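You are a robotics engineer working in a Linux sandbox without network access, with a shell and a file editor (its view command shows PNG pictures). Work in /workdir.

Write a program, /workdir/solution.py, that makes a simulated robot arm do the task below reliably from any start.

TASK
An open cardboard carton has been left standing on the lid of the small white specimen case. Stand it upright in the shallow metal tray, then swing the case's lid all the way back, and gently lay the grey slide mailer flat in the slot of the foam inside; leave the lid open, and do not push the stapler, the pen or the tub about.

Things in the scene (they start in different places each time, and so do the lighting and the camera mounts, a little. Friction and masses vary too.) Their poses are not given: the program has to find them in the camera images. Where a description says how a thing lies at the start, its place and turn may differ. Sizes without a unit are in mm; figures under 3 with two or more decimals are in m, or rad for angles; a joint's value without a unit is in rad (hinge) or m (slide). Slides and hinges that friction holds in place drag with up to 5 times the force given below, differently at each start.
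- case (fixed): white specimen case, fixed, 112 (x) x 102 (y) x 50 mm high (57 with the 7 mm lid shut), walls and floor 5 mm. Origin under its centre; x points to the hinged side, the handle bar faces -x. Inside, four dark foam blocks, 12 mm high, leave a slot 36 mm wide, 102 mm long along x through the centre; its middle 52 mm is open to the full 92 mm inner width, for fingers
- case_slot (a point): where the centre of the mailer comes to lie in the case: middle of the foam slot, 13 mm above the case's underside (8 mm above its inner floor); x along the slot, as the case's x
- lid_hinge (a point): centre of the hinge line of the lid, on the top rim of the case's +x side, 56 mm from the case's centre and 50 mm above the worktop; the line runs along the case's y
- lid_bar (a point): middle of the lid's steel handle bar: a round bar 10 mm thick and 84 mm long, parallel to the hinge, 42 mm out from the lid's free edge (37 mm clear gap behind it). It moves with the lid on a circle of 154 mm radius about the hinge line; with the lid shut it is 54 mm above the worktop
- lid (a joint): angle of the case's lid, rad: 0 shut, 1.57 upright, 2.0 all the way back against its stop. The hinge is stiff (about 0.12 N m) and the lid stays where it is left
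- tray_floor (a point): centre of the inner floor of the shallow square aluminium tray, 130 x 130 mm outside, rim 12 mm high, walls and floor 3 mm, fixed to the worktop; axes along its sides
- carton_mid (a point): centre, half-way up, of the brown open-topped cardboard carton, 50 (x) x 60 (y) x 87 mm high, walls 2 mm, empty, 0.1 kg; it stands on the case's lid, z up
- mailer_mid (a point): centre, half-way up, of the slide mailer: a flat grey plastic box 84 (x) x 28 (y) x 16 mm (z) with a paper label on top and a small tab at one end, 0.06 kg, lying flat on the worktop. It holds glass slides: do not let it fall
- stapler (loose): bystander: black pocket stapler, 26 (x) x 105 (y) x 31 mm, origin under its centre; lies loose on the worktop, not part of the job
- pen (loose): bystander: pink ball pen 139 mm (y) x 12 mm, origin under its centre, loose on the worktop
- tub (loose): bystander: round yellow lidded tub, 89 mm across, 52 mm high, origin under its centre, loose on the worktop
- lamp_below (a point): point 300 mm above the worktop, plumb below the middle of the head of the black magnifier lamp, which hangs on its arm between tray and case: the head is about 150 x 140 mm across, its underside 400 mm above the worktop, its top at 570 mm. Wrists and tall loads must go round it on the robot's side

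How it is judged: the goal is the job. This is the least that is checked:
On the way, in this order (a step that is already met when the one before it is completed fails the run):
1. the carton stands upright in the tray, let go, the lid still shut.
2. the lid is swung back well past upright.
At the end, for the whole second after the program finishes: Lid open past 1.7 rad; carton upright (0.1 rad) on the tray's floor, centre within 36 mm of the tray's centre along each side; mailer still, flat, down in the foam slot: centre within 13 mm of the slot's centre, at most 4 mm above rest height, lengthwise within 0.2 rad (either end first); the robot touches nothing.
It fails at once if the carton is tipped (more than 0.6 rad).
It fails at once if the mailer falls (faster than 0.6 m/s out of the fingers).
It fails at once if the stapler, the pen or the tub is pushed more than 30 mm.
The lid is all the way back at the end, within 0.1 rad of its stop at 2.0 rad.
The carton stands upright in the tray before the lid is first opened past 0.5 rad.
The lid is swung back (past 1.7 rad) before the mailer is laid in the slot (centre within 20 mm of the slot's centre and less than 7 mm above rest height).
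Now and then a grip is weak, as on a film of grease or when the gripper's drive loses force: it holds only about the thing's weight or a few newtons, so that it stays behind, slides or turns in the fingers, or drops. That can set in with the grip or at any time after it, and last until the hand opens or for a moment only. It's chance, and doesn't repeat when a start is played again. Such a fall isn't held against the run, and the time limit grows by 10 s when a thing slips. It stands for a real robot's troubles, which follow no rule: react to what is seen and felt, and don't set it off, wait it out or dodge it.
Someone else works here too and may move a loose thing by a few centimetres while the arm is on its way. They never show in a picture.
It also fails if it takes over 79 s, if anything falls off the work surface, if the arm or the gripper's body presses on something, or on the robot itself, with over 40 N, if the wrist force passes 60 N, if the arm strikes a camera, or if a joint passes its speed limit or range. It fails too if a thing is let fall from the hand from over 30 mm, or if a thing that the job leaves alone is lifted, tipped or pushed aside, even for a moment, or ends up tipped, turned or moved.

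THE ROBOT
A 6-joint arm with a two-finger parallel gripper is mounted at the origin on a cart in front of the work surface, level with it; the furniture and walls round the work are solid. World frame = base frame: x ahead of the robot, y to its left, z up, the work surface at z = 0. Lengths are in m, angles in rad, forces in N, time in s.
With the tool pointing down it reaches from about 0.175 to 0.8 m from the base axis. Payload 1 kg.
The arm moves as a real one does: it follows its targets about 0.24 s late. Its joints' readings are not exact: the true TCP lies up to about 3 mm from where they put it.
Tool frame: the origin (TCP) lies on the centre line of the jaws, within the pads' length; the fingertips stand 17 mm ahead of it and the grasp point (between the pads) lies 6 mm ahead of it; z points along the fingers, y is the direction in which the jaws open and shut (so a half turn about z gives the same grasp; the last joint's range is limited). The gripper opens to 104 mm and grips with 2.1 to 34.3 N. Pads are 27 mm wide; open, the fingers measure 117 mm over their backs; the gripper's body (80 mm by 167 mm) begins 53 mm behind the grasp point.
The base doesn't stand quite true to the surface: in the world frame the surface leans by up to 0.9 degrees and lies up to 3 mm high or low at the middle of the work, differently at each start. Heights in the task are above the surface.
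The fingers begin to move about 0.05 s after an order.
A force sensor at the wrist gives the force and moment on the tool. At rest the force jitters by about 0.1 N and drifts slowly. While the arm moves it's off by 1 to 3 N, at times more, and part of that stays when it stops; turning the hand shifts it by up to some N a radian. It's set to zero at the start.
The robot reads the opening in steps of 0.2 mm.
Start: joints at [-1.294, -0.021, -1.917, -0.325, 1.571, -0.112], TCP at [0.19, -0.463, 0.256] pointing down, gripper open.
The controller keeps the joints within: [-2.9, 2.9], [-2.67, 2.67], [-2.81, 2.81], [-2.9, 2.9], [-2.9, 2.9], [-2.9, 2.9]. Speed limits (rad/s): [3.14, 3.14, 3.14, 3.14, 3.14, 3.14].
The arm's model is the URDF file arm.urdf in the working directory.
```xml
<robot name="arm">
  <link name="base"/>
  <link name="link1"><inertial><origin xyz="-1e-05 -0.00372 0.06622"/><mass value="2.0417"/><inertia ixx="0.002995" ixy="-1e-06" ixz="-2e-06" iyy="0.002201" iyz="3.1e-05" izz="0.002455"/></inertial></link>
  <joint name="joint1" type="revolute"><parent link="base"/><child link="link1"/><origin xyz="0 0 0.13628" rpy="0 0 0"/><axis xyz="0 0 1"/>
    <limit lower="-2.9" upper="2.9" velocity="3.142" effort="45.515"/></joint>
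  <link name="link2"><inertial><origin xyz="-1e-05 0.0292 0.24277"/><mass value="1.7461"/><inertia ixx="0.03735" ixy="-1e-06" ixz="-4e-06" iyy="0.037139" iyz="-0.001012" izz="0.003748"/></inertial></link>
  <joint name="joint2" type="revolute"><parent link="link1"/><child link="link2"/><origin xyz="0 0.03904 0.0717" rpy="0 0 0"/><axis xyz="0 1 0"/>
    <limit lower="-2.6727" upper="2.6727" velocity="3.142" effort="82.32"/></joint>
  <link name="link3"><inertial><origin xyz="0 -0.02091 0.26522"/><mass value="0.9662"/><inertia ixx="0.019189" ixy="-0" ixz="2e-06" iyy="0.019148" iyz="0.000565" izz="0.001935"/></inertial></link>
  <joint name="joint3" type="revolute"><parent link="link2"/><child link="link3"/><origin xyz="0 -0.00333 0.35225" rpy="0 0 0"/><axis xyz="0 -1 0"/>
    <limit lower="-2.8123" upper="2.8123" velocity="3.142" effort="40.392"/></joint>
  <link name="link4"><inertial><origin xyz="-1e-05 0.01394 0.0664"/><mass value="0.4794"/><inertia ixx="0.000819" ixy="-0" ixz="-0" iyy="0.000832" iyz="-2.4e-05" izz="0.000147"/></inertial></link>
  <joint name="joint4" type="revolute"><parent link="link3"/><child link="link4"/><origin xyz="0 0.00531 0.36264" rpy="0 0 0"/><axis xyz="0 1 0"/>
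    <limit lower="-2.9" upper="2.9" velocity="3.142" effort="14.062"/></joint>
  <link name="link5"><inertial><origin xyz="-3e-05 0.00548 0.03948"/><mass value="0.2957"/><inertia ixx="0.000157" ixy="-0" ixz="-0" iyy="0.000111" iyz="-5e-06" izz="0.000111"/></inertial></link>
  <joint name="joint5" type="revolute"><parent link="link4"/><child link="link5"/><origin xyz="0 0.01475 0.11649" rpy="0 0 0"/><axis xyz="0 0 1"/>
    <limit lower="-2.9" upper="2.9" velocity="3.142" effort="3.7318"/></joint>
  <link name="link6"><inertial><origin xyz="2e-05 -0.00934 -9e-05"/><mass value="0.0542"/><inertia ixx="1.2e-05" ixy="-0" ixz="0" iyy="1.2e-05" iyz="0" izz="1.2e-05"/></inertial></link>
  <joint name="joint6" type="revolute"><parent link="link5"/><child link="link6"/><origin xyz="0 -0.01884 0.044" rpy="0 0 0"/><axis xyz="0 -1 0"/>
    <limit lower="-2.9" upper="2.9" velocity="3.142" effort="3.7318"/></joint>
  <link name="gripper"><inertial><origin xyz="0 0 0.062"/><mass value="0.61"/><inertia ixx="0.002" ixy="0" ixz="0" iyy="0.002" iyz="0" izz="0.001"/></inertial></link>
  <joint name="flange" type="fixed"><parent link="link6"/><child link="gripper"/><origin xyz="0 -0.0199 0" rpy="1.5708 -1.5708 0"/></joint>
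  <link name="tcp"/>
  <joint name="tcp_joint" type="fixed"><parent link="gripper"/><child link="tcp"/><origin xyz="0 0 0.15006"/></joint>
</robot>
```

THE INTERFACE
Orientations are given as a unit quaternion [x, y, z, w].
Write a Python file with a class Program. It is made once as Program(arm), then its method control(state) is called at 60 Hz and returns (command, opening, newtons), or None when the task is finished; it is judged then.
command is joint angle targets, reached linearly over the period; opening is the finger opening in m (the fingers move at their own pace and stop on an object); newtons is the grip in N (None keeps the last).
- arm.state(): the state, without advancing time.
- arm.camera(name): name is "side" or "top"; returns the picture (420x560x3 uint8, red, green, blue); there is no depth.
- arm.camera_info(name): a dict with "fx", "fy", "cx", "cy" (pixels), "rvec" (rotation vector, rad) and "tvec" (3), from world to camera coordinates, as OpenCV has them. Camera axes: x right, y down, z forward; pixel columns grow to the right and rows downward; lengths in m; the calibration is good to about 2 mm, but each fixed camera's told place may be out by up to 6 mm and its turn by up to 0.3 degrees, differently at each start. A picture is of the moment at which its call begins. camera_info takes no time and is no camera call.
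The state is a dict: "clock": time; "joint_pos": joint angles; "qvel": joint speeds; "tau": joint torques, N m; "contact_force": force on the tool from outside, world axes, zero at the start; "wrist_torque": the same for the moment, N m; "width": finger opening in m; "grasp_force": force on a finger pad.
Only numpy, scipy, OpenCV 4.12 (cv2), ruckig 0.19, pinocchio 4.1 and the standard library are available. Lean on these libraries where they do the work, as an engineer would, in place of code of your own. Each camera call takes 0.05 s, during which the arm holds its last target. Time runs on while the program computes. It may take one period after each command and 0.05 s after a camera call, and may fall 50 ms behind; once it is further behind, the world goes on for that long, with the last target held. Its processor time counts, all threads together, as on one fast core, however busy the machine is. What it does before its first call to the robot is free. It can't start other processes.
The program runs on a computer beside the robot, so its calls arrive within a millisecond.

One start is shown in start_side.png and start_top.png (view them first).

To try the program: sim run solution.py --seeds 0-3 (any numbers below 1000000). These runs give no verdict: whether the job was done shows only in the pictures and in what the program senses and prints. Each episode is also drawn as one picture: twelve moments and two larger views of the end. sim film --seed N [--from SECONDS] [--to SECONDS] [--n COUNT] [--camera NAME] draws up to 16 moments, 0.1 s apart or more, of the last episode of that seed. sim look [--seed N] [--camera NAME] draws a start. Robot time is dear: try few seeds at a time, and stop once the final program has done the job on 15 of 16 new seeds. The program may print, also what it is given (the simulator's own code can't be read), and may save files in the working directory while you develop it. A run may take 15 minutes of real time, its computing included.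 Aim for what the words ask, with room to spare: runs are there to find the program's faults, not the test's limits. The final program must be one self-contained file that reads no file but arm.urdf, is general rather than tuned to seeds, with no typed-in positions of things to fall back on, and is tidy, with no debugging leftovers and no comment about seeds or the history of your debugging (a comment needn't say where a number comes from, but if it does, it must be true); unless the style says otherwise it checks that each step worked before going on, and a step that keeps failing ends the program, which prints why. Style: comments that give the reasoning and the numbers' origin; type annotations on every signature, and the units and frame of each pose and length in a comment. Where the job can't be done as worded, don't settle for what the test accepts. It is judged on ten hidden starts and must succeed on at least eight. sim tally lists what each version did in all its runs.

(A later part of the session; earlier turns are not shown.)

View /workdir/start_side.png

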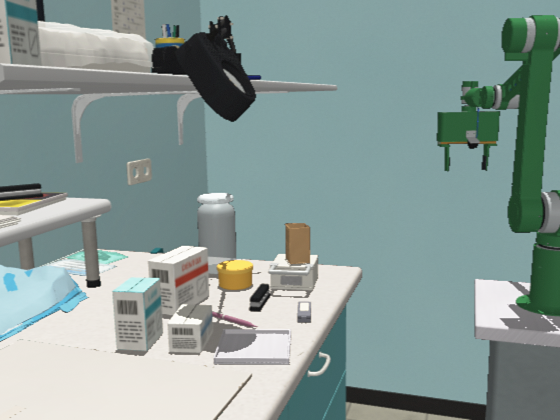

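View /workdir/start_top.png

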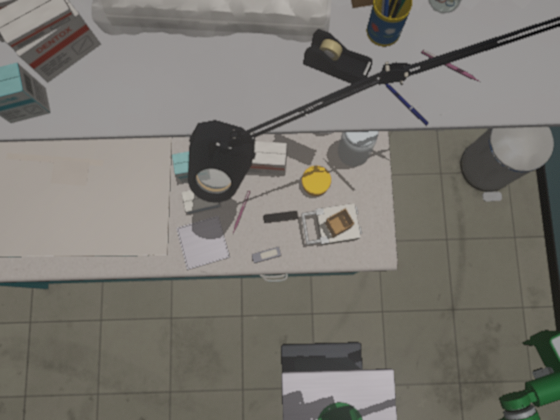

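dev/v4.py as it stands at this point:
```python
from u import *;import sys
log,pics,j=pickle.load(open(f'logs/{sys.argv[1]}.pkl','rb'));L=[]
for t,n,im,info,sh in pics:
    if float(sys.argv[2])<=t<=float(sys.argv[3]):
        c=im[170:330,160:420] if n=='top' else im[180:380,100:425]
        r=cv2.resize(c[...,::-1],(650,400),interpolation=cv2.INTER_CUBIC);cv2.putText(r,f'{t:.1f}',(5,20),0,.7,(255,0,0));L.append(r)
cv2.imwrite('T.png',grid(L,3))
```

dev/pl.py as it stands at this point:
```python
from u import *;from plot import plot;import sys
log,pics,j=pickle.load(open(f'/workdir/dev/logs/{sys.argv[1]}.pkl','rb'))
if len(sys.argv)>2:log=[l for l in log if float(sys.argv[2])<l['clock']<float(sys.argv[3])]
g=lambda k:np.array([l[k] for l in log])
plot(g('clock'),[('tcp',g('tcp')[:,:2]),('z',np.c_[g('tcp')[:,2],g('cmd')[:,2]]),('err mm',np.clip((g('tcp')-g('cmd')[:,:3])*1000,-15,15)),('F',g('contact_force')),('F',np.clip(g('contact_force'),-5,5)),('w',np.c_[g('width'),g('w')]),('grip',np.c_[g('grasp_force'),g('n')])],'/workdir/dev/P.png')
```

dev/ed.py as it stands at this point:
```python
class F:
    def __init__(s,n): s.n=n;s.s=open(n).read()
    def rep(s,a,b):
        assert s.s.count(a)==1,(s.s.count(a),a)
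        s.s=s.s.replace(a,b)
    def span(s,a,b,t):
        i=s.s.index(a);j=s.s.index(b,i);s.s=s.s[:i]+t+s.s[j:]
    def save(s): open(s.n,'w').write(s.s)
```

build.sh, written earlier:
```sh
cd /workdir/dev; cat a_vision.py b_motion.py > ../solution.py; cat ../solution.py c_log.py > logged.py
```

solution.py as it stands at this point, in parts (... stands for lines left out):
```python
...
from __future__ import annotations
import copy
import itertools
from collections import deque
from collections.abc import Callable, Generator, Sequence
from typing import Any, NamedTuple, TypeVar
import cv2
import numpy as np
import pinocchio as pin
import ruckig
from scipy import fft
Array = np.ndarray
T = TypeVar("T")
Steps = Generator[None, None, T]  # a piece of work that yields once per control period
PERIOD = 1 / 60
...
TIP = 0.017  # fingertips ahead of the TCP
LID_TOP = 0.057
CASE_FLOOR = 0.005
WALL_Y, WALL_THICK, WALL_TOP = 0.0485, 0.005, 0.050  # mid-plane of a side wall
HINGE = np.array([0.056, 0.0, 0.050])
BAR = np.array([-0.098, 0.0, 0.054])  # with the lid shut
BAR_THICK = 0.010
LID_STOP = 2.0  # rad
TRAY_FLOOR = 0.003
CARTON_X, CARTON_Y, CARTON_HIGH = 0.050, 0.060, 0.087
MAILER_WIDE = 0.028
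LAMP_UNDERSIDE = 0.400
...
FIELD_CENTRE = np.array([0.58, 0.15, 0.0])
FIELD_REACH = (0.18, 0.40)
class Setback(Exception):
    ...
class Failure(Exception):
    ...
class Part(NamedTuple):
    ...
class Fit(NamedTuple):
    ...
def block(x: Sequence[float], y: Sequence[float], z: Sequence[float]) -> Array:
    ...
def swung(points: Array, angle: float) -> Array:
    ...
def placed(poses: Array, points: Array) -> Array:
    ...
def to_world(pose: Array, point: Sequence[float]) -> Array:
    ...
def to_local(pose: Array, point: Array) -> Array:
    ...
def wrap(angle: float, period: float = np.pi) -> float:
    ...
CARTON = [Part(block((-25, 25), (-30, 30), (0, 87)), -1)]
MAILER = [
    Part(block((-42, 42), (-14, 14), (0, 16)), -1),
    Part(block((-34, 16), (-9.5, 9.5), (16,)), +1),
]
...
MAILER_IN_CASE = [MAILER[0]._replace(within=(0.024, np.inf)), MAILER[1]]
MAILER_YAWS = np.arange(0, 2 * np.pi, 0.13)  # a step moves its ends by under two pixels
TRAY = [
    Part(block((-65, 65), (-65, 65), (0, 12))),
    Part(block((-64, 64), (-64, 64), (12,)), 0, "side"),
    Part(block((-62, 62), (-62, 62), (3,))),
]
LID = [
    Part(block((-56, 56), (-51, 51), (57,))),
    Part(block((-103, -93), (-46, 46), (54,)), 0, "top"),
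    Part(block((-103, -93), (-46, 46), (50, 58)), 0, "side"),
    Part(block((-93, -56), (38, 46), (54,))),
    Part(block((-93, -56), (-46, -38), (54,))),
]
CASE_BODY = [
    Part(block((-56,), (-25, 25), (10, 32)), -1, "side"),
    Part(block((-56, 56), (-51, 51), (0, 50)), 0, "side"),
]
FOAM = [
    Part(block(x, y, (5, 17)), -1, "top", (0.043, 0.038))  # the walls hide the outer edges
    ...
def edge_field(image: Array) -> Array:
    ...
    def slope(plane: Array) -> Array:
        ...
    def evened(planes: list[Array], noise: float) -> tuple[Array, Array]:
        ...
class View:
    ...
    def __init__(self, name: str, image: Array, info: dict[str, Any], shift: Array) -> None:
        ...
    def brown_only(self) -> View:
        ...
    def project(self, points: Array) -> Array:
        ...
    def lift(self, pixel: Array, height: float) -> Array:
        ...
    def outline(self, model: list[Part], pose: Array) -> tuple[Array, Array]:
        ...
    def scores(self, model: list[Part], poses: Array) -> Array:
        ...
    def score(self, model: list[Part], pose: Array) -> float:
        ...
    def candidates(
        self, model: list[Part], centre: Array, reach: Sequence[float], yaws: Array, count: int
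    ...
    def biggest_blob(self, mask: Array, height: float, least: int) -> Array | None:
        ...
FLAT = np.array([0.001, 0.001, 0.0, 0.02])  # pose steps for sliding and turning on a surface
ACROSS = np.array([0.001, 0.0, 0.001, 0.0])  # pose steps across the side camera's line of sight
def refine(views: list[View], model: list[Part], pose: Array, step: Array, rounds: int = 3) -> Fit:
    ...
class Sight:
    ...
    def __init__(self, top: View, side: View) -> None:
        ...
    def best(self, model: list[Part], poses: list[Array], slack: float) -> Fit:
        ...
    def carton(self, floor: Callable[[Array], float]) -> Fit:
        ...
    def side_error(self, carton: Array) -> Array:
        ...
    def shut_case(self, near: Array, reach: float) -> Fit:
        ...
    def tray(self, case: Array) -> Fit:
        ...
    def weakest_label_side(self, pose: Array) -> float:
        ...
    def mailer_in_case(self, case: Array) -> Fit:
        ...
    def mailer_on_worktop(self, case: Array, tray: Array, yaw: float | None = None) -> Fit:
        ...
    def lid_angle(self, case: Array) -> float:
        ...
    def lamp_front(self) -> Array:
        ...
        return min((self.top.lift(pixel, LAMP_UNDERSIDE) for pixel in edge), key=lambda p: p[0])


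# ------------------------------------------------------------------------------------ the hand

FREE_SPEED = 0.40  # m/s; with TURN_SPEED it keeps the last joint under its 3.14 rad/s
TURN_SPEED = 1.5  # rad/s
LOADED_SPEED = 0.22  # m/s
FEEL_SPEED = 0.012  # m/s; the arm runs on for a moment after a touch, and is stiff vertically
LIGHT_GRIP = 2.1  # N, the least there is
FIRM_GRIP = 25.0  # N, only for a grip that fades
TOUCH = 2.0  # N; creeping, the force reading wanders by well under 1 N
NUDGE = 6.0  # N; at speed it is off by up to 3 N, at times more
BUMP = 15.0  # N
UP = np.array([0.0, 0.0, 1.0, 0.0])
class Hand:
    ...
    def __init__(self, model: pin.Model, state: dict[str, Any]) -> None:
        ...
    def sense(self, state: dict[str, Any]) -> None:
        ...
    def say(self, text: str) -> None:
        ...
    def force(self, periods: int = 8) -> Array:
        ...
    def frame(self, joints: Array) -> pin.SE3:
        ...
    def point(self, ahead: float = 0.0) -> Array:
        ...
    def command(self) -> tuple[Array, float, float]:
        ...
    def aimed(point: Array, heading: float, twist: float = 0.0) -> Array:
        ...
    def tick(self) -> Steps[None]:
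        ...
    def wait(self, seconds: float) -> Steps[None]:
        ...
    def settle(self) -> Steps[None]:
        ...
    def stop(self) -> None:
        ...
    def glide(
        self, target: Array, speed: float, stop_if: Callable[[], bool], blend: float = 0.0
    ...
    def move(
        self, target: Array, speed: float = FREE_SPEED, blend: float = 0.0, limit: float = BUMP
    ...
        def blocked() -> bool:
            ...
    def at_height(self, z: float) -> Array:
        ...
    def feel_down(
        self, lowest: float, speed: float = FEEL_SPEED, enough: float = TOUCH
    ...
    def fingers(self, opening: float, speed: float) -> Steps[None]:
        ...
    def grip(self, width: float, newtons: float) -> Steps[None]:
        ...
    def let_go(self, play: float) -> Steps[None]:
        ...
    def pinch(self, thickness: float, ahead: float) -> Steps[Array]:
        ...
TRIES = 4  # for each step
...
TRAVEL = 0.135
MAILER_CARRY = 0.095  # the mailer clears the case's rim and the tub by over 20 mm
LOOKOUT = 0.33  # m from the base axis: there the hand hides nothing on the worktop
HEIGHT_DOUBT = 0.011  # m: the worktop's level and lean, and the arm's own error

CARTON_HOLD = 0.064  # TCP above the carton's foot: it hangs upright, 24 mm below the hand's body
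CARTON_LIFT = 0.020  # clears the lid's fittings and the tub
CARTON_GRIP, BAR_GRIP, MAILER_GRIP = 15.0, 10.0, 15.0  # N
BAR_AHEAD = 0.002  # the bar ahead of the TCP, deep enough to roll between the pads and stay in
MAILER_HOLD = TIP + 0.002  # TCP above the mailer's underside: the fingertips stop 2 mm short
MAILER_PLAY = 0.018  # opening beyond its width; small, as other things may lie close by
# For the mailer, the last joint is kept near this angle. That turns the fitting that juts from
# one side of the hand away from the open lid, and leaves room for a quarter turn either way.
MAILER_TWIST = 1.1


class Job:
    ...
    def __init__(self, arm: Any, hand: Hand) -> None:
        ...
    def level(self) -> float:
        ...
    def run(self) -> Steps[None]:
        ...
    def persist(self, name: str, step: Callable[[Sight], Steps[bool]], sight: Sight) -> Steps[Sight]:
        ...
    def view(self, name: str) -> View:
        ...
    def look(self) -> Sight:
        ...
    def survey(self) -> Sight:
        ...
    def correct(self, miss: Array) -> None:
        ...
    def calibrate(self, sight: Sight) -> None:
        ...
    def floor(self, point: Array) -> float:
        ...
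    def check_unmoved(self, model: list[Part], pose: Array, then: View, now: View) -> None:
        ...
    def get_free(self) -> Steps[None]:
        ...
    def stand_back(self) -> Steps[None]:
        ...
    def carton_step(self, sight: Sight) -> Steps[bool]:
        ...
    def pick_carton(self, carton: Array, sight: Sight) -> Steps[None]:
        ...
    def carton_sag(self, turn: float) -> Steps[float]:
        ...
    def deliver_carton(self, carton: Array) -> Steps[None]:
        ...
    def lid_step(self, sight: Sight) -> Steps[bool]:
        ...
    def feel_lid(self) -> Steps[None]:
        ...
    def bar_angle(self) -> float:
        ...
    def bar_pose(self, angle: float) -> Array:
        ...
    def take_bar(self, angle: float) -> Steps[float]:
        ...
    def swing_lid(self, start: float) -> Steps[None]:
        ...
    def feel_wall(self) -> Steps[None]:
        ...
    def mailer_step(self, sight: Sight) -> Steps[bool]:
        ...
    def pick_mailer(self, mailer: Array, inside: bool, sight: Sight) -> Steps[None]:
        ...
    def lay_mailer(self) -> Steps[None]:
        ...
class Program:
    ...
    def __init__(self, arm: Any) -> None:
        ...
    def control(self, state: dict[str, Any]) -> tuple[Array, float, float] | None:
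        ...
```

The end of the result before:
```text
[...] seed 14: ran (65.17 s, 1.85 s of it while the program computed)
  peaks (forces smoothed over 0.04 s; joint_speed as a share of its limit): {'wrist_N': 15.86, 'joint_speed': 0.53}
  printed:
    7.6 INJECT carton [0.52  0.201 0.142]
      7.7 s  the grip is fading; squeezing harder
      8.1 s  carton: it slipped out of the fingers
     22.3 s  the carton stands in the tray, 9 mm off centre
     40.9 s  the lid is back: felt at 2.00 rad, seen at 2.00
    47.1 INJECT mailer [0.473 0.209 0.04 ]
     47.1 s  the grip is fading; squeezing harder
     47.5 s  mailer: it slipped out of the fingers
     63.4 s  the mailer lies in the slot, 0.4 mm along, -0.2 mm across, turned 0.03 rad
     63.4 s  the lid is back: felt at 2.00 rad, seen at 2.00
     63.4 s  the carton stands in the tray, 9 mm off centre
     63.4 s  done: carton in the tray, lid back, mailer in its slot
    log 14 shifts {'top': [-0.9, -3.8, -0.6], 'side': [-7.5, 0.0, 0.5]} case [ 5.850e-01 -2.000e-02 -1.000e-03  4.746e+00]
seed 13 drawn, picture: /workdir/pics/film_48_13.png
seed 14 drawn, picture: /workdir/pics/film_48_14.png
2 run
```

```bash
cd /workdir/dev; python3 v4.py 13 5 9.5; cp T.png S.png; python3 v4.py 14 9 23; python3 pl.py 12 20 67
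```

View /workdir/dev/S.png

View /workdir/dev/T.png

View /workdir/dev/P.png

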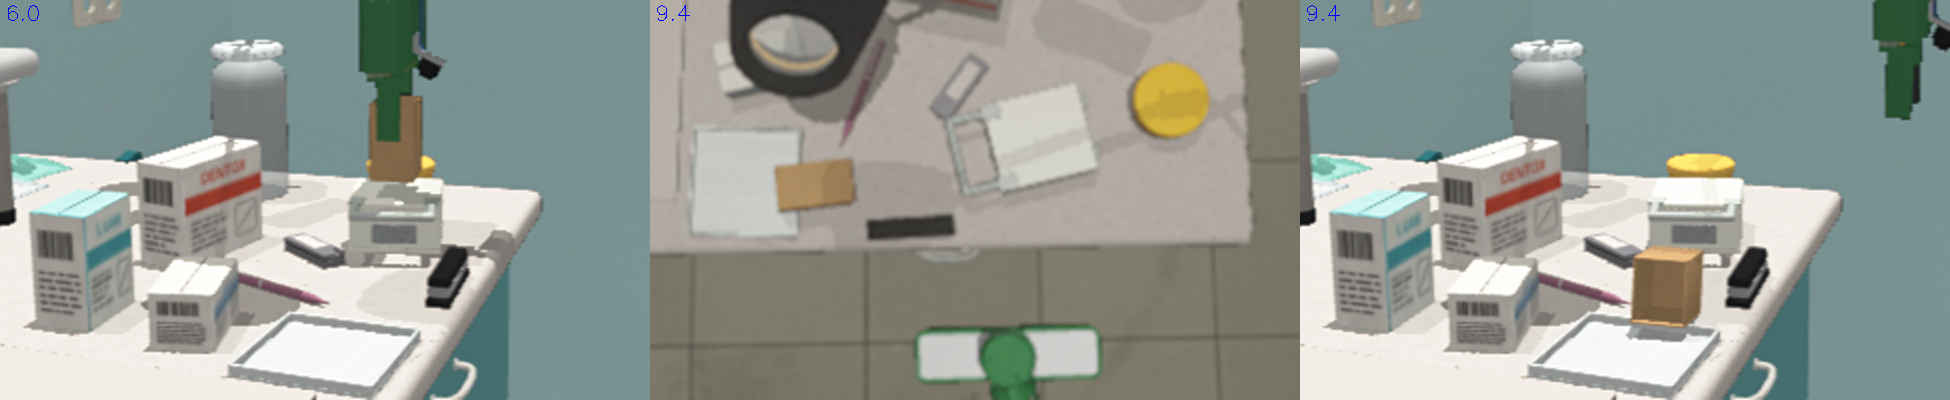

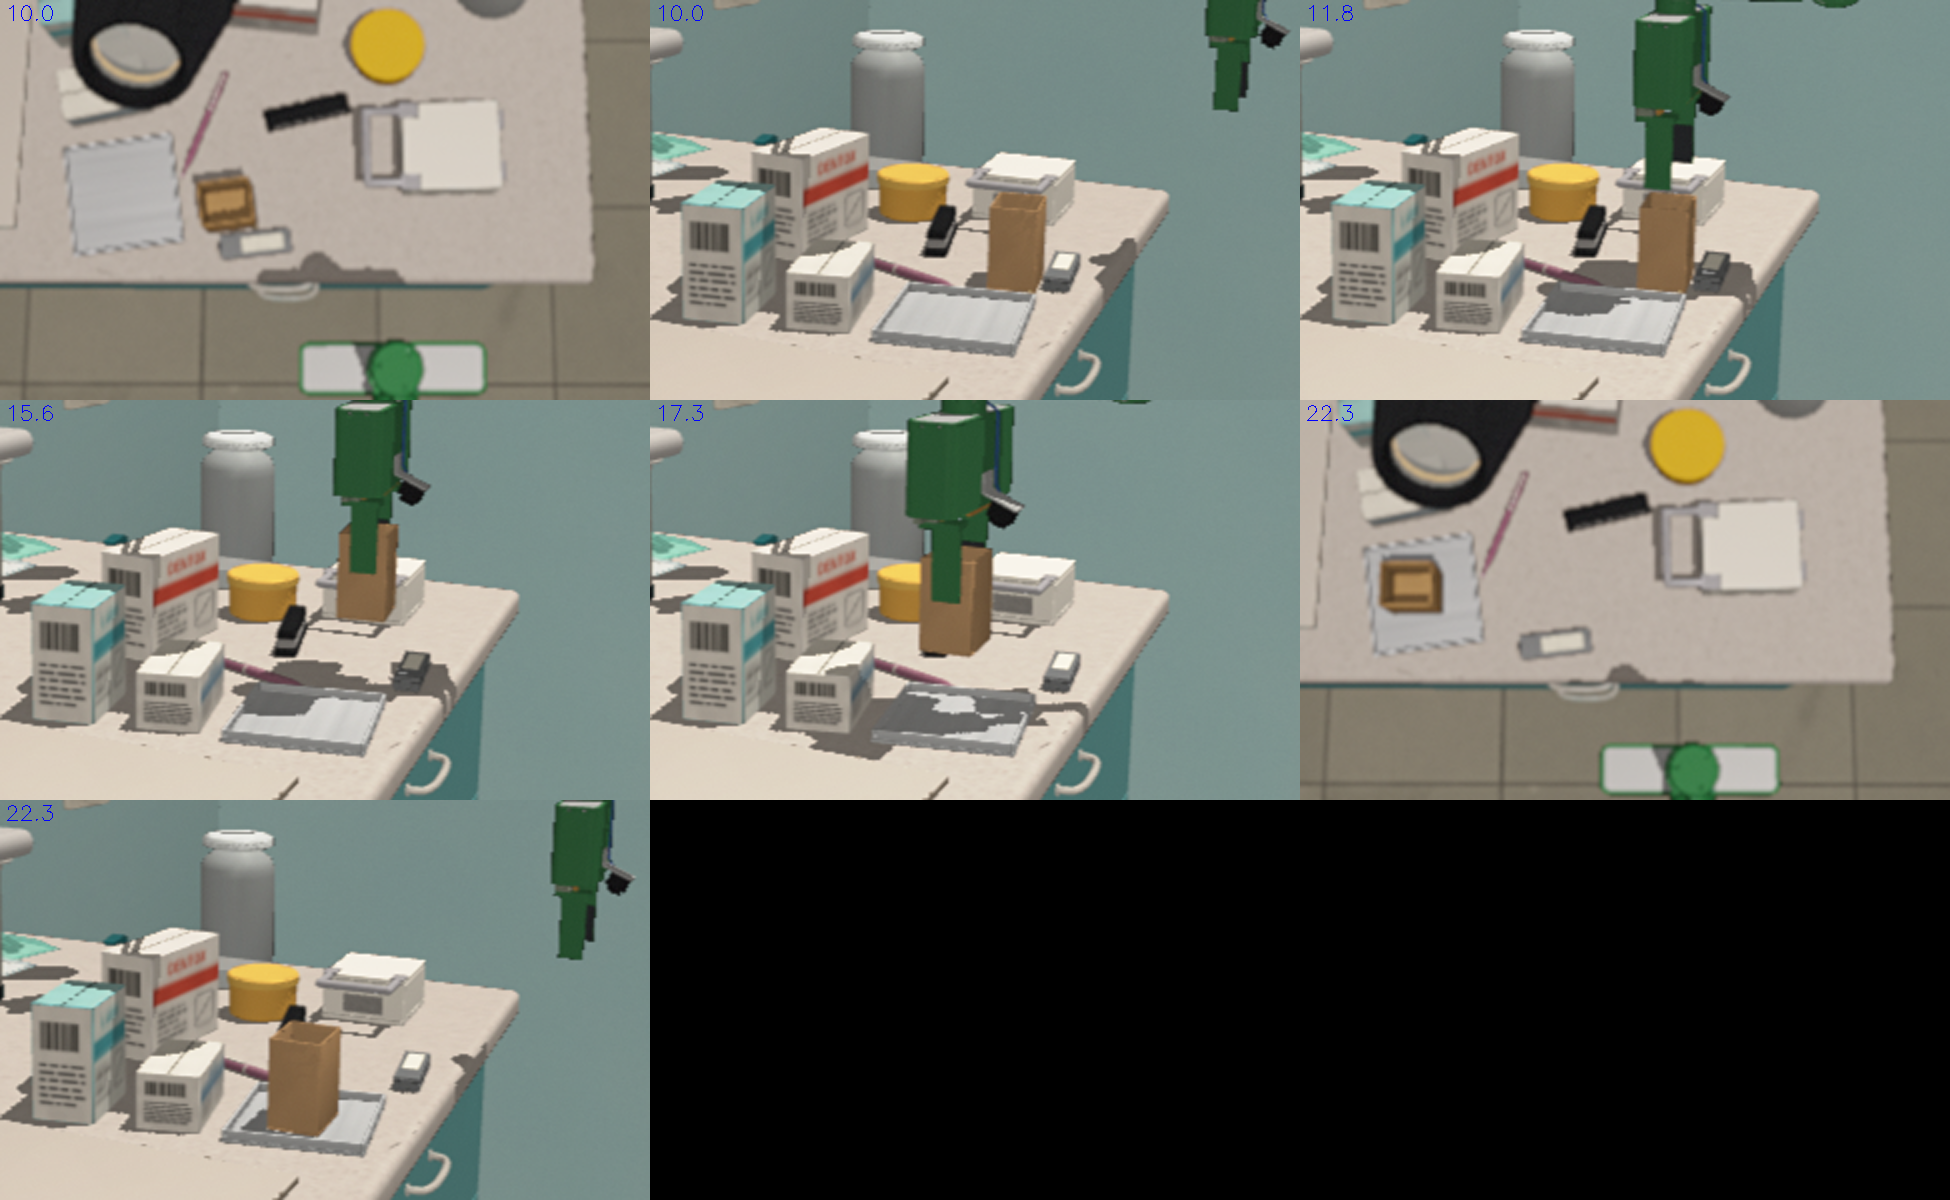

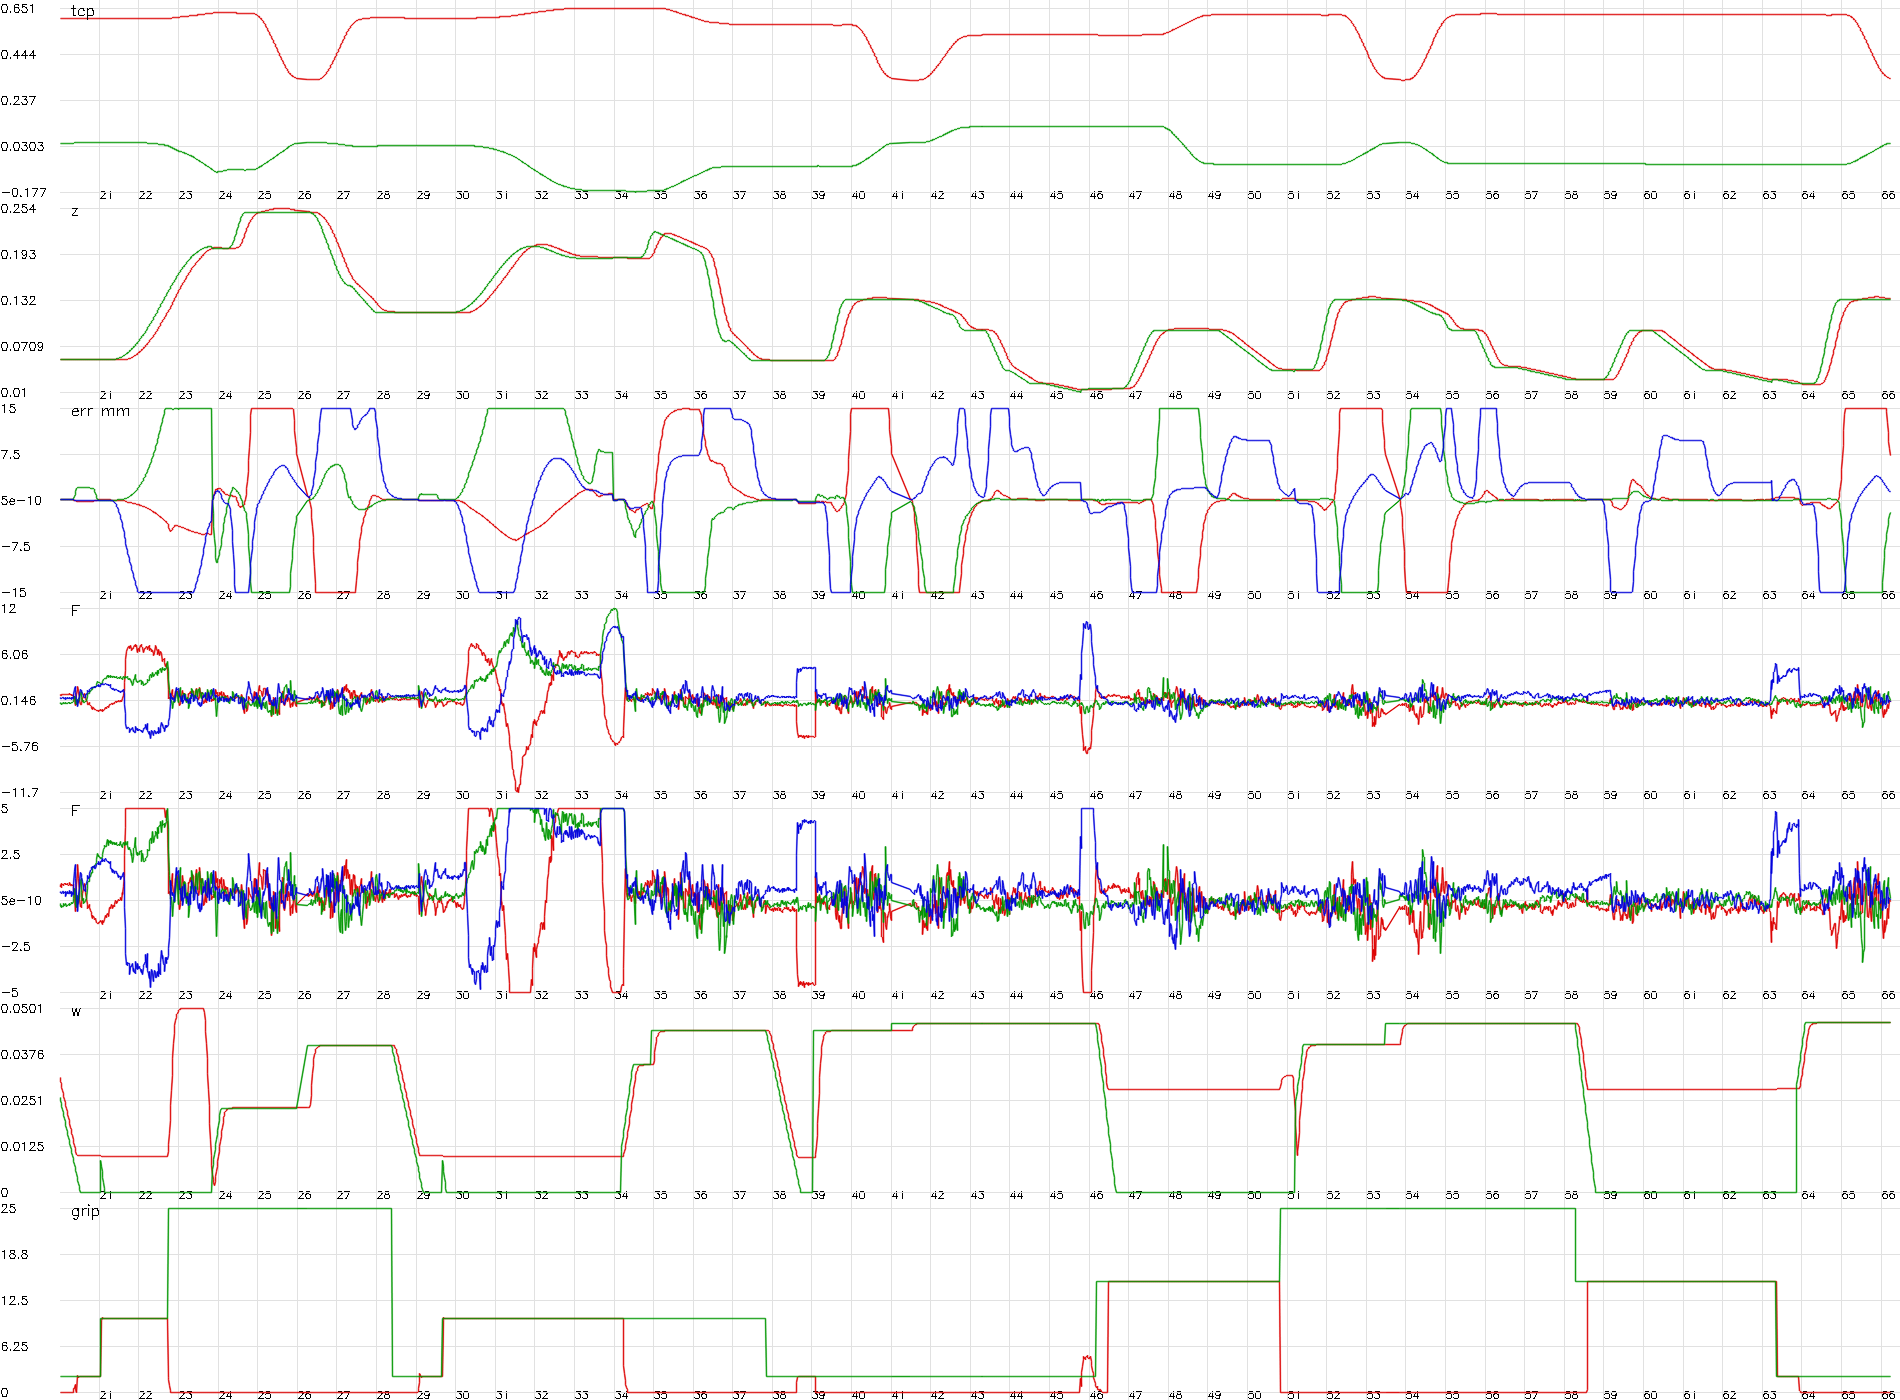

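```bash
cd /workdir/dev; python3 - <<'E'
from ed import F
f=F('b_motion.py')
f.rep("LOADED_SPEED = 0.22  # m/s","LOADED_SPEED = 0.14  # m/s; slow, so that a thing that slips out is unlikely to topple")
f.rep("MAILER_PLAY = 0.018","MAILER_PLAY = 0.012")
f.save()
E
sh build.sh; cd ..; sim run dev/logged.py --seeds 13 | grep -v drawn;  sim run dev/logged.py --seeds 15-22 | grep -v drawn
```

```text
seed 13: ran (47.78 s, 1.41 s of it while the program computed)
  peaks (forces smoothed over 0.04 s; joint_speed as a share of its limit): {'wrist_N': 12.12, 'joint_speed': 0.53}; upsets: ['mailer was moved 32 mm at 2.3 s']
  printed:
     14.0 s  the carton stands in the tray, 3 mm off centre
     32.4 s  the lid is back: felt at 2.00 rad, seen at 2.02
     46.0 s  the mailer lies in the slot, -1.5 mm along, 0.9 mm across, turned 0.01 rad
     46.0 s  the lid is back: felt at 2.00 rad, seen at 2.02
     46.0 s  the carton stands in the tray, 3 mm off centre
     46.0 s  done: carton in the tray, lid back, mailer in its slot
    log 15 shifts {'top': [-5.5, -0.6, -0.7], 'side': [1.5, 0.0, -2.3]} case [ 5.560e-01  5.900e-02 -1.000e-03  4.934e+00]
1 run
seed 15: ran (48.48 s, 1.38 s of it while the program computed)
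  peaks (forces smoothed over 0.04 s; joint_speed as a share of its limit): {'wrist_N': 13.71, 'joint_speed': 0.55}
  printed:
     14.2 s  the carton stands in the tray, 4 mm off centre
     32.8 s  the lid is back: felt at 2.00 rad, seen at 1.98
     46.7 s  the mailer lies in the slot, 0.7 mm along, 0.2 mm across, turned 0.00 rad
     46.7 s  the lid is back: felt at 2.00 rad, seen at 1.98
     46.7 s  the carton stands in the tray, 4 mm off centre
     46.7 s  done: carton in the tray, lid back, mailer in its slot
    log 19 shifts {'top': [-0.2, -3.1, -4.5], 'side': [1.5, 0.0, 1.8]} case [ 5.360e-01  3.400e-02 -4.000e-03  4.533e+00]
seed 16: ran (49.42 s, 1.62 s of it while the program computed)
  peaks (forces smoothed over 0.04 s; joint_speed as a share of its limit): {'wrist_N': 16.45, 'joint_speed': 0.54}; upsets: ['mailer was moved 20 mm at 3.2 s']
  printed:
     14.9 s  the carton stands in the tray, 7 mm off centre
     33.3 s  the lid is back: felt at 1.99 rad, seen at 2.00
     47.6 s  the mailer lies in the slot, 1.1 mm along, 0.5 mm across, turned -0.00 rad
     47.6 s  the lid is back: felt at 1.99 rad, seen at 1.96
     47.6 s  the carton stands in the tray, 7 mm off centre
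     47.6 s  done: carton in the tray, lid back, mailer in its slot
    log 18 shifts {'top': [1.6, 7.6, 2.6], 'side': [-2.8, 0.0, -4.4]} case [ 5.370e-01 -4.600e-02  3.000e-03  4.464e+00]
seed 17: ran (49.92 s, 1.53 s of it while the program computed)
  peaks (forces smoothed over 0.04 s; joint_speed as a share of its limit): {'wrist_N': 14.02, 'joint_speed': 0.53}
  printed:
     15.1 s  the carton stands in the tray, 4 mm off centre
     33.5 s  the lid is back: felt at 2.01 rad, seen at 2.02
     48.1 s  the mailer lies in the slot, 1.4 mm along, 0.1 mm across, turned -0.01 rad
     48.1 s  the lid is back: felt at 2.01 rad, seen at 2.02
     48.1 s  the carton stands in the tray, 4 mm off centre
     48.1 s  done: carton in the tray, lid back, mailer in its slot
    log 16 shifts {'top': [5.6, -2.1, -2.7], 'side': [1.5, 0.0, -8.1]} case [ 5.270e-01 -1.200e-01 -3.000e-03  4.658e+00]
seed 18: ran (49.56 s, 1.52 s of it while the program computed)
  peaks (forces smoothed over 0.04 s; joint_speed as a share of its limit): {'wrist_N': 23.46, 'joint_speed': 0.53}; upsets: ['mailer was moved 35 mm at 6.9 s']
  printed:
     15.0 s  the carton stands in the tray, 7 mm off centre
     33.2 s  the lid is back: felt at 2.00 rad, seen at 2.02
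     47.8 s  the mailer lies in the slot, -1.9 mm along, -0.0 mm across, turned -0.03 rad
     47.8 s  the lid is back: felt at 2.00 rad, seen at 2.00
     47.8 s  the carton stands in the tray, 7 mm off centre
     47.8 s  done: carton in the tray, lid back, mailer in its slot
    log 17 shifts {'top': [-2.8, -4.0, 0.0], 'side': [-3.6, 0.0, 3.6]} case [ 0.551 -0.059  0.     4.74 ]
seed 19: ran (49.47 s, 1.38 s of it while the program computed)
  peaks (forces smoothed over 0.04 s; joint_speed as a share of its limit): {'wrist_N': 15.21, 'joint_speed': 0.53}
  printed:
     15.1 s  the carton stands in the tray, 6 mm off centre
     33.6 s  the lid is back: felt at 2.01 rad, seen at 2.02
     47.7 s  the mailer lies in the slot, -0.1 mm along, 0.2 mm across, turned -0.04 rad
     47.7 s  the lid is back: felt at 2.01 rad, seen at 2.02
     47.7 s  the carton stands in the tray, 6 mm off centre
     47.7 s  done: carton in the tray, lid back, mailer in its slot
    log 21 shifts {'top': [-4.9, -7.0, -2.6], 'side': [-8.7, 0.0, -0.1]} case [ 5.51e-01 -6.10e-02 -3.00e-03  4.81e+00]
seed 20: ran (49.58 s, 1.43 s of it while the program computed)
  peaks (forces smoothed over 0.04 s; joint_speed as a share of its limit): {'wrist_N': 16.9, 'joint_speed': 0.54}; upsets: ['mailer was moved 26 mm at 2.0 s']
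  printed:
     14.9 s  the carton stands in the tray, 10 mm off centre
     33.4 s  the lid is back: felt at 1.99 rad, seen at 2.02
     47.8 s  the mailer lies in the slot, 1.2 mm along, 0.4 mm across, turned -0.00 rad
     47.8 s  the lid is back: felt at 1.99 rad, seen at 2.00
     47.8 s  the carton stands in the tray, 9 mm off centre
     47.8 s  done: carton in the tray, lid back, mailer in its slot
    log 20 shifts {'top': [-0.6, 9.3, 0.7], 'side': [-7.5, 0.0, -5.4]} case [ 5.410e-01 -4.100e-02  1.000e-03  4.501e+00]
seed 21: ran (49.86 s, 1.54 s of it while the program computed)
  peaks (forces smoothed over 0.04 s; joint_speed as a share of its limit): {'wrist_N': 15.31, 'joint_speed': 0.52}
  printed:
     14.9 s  the carton stands in the tray, 6 mm off centre
     33.2 s  the lid is back: felt at 2.00 rad, seen at 2.00
     48.1 s  the mailer lies in the slot, 0.6 mm along, 0.9 mm across, turned 0.05 rad
     48.1 s  the lid is back: felt at 2.00 rad, seen at 1.96
     48.1 s  the carton stands in the tray, 6 mm off centre
     48.1 s  done: carton in the tray, lid back, mailer in its slot
    log 22 shifts {'top': [-6.6, -4.5, 2.0], 'side': [4.5, 0.0, 5.0]} case [ 5.610e-01 -2.100e-02  2.000e-03  4.952e+00]
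seed 22: ran (49.23 s, 1.42 s of it while the program computed)
  peaks (forces smoothed over 0.04 s; joint_speed as a share of its limit): {'wrist_N': 15.95, 'joint_speed': 0.52}
  printed:
     14.9 s  the carton stands in the tray, 6 mm off centre
     33.1 s  the lid is back: felt at 2.00 rad, seen at 2.02
     47.4 s  the mailer lies in the slot, 1.1 mm along, 1.3 mm across, turned -0.01 rad
     47.4 s  the lid is back: felt at 2.00 rad, seen at 2.00
     47.4 s  the carton stands in the tray, 6 mm off centre
     47.4 s  done: carton in the tray, lid back, mailer in its slot
    log 23 shifts {'top': [1.3, 4.4, -1.2], 'side': [0.9, 0.0, 0.3]} case [ 5.280e-01 -1.070e-01 -1.000e-03  4.823e+00]
8 run
```

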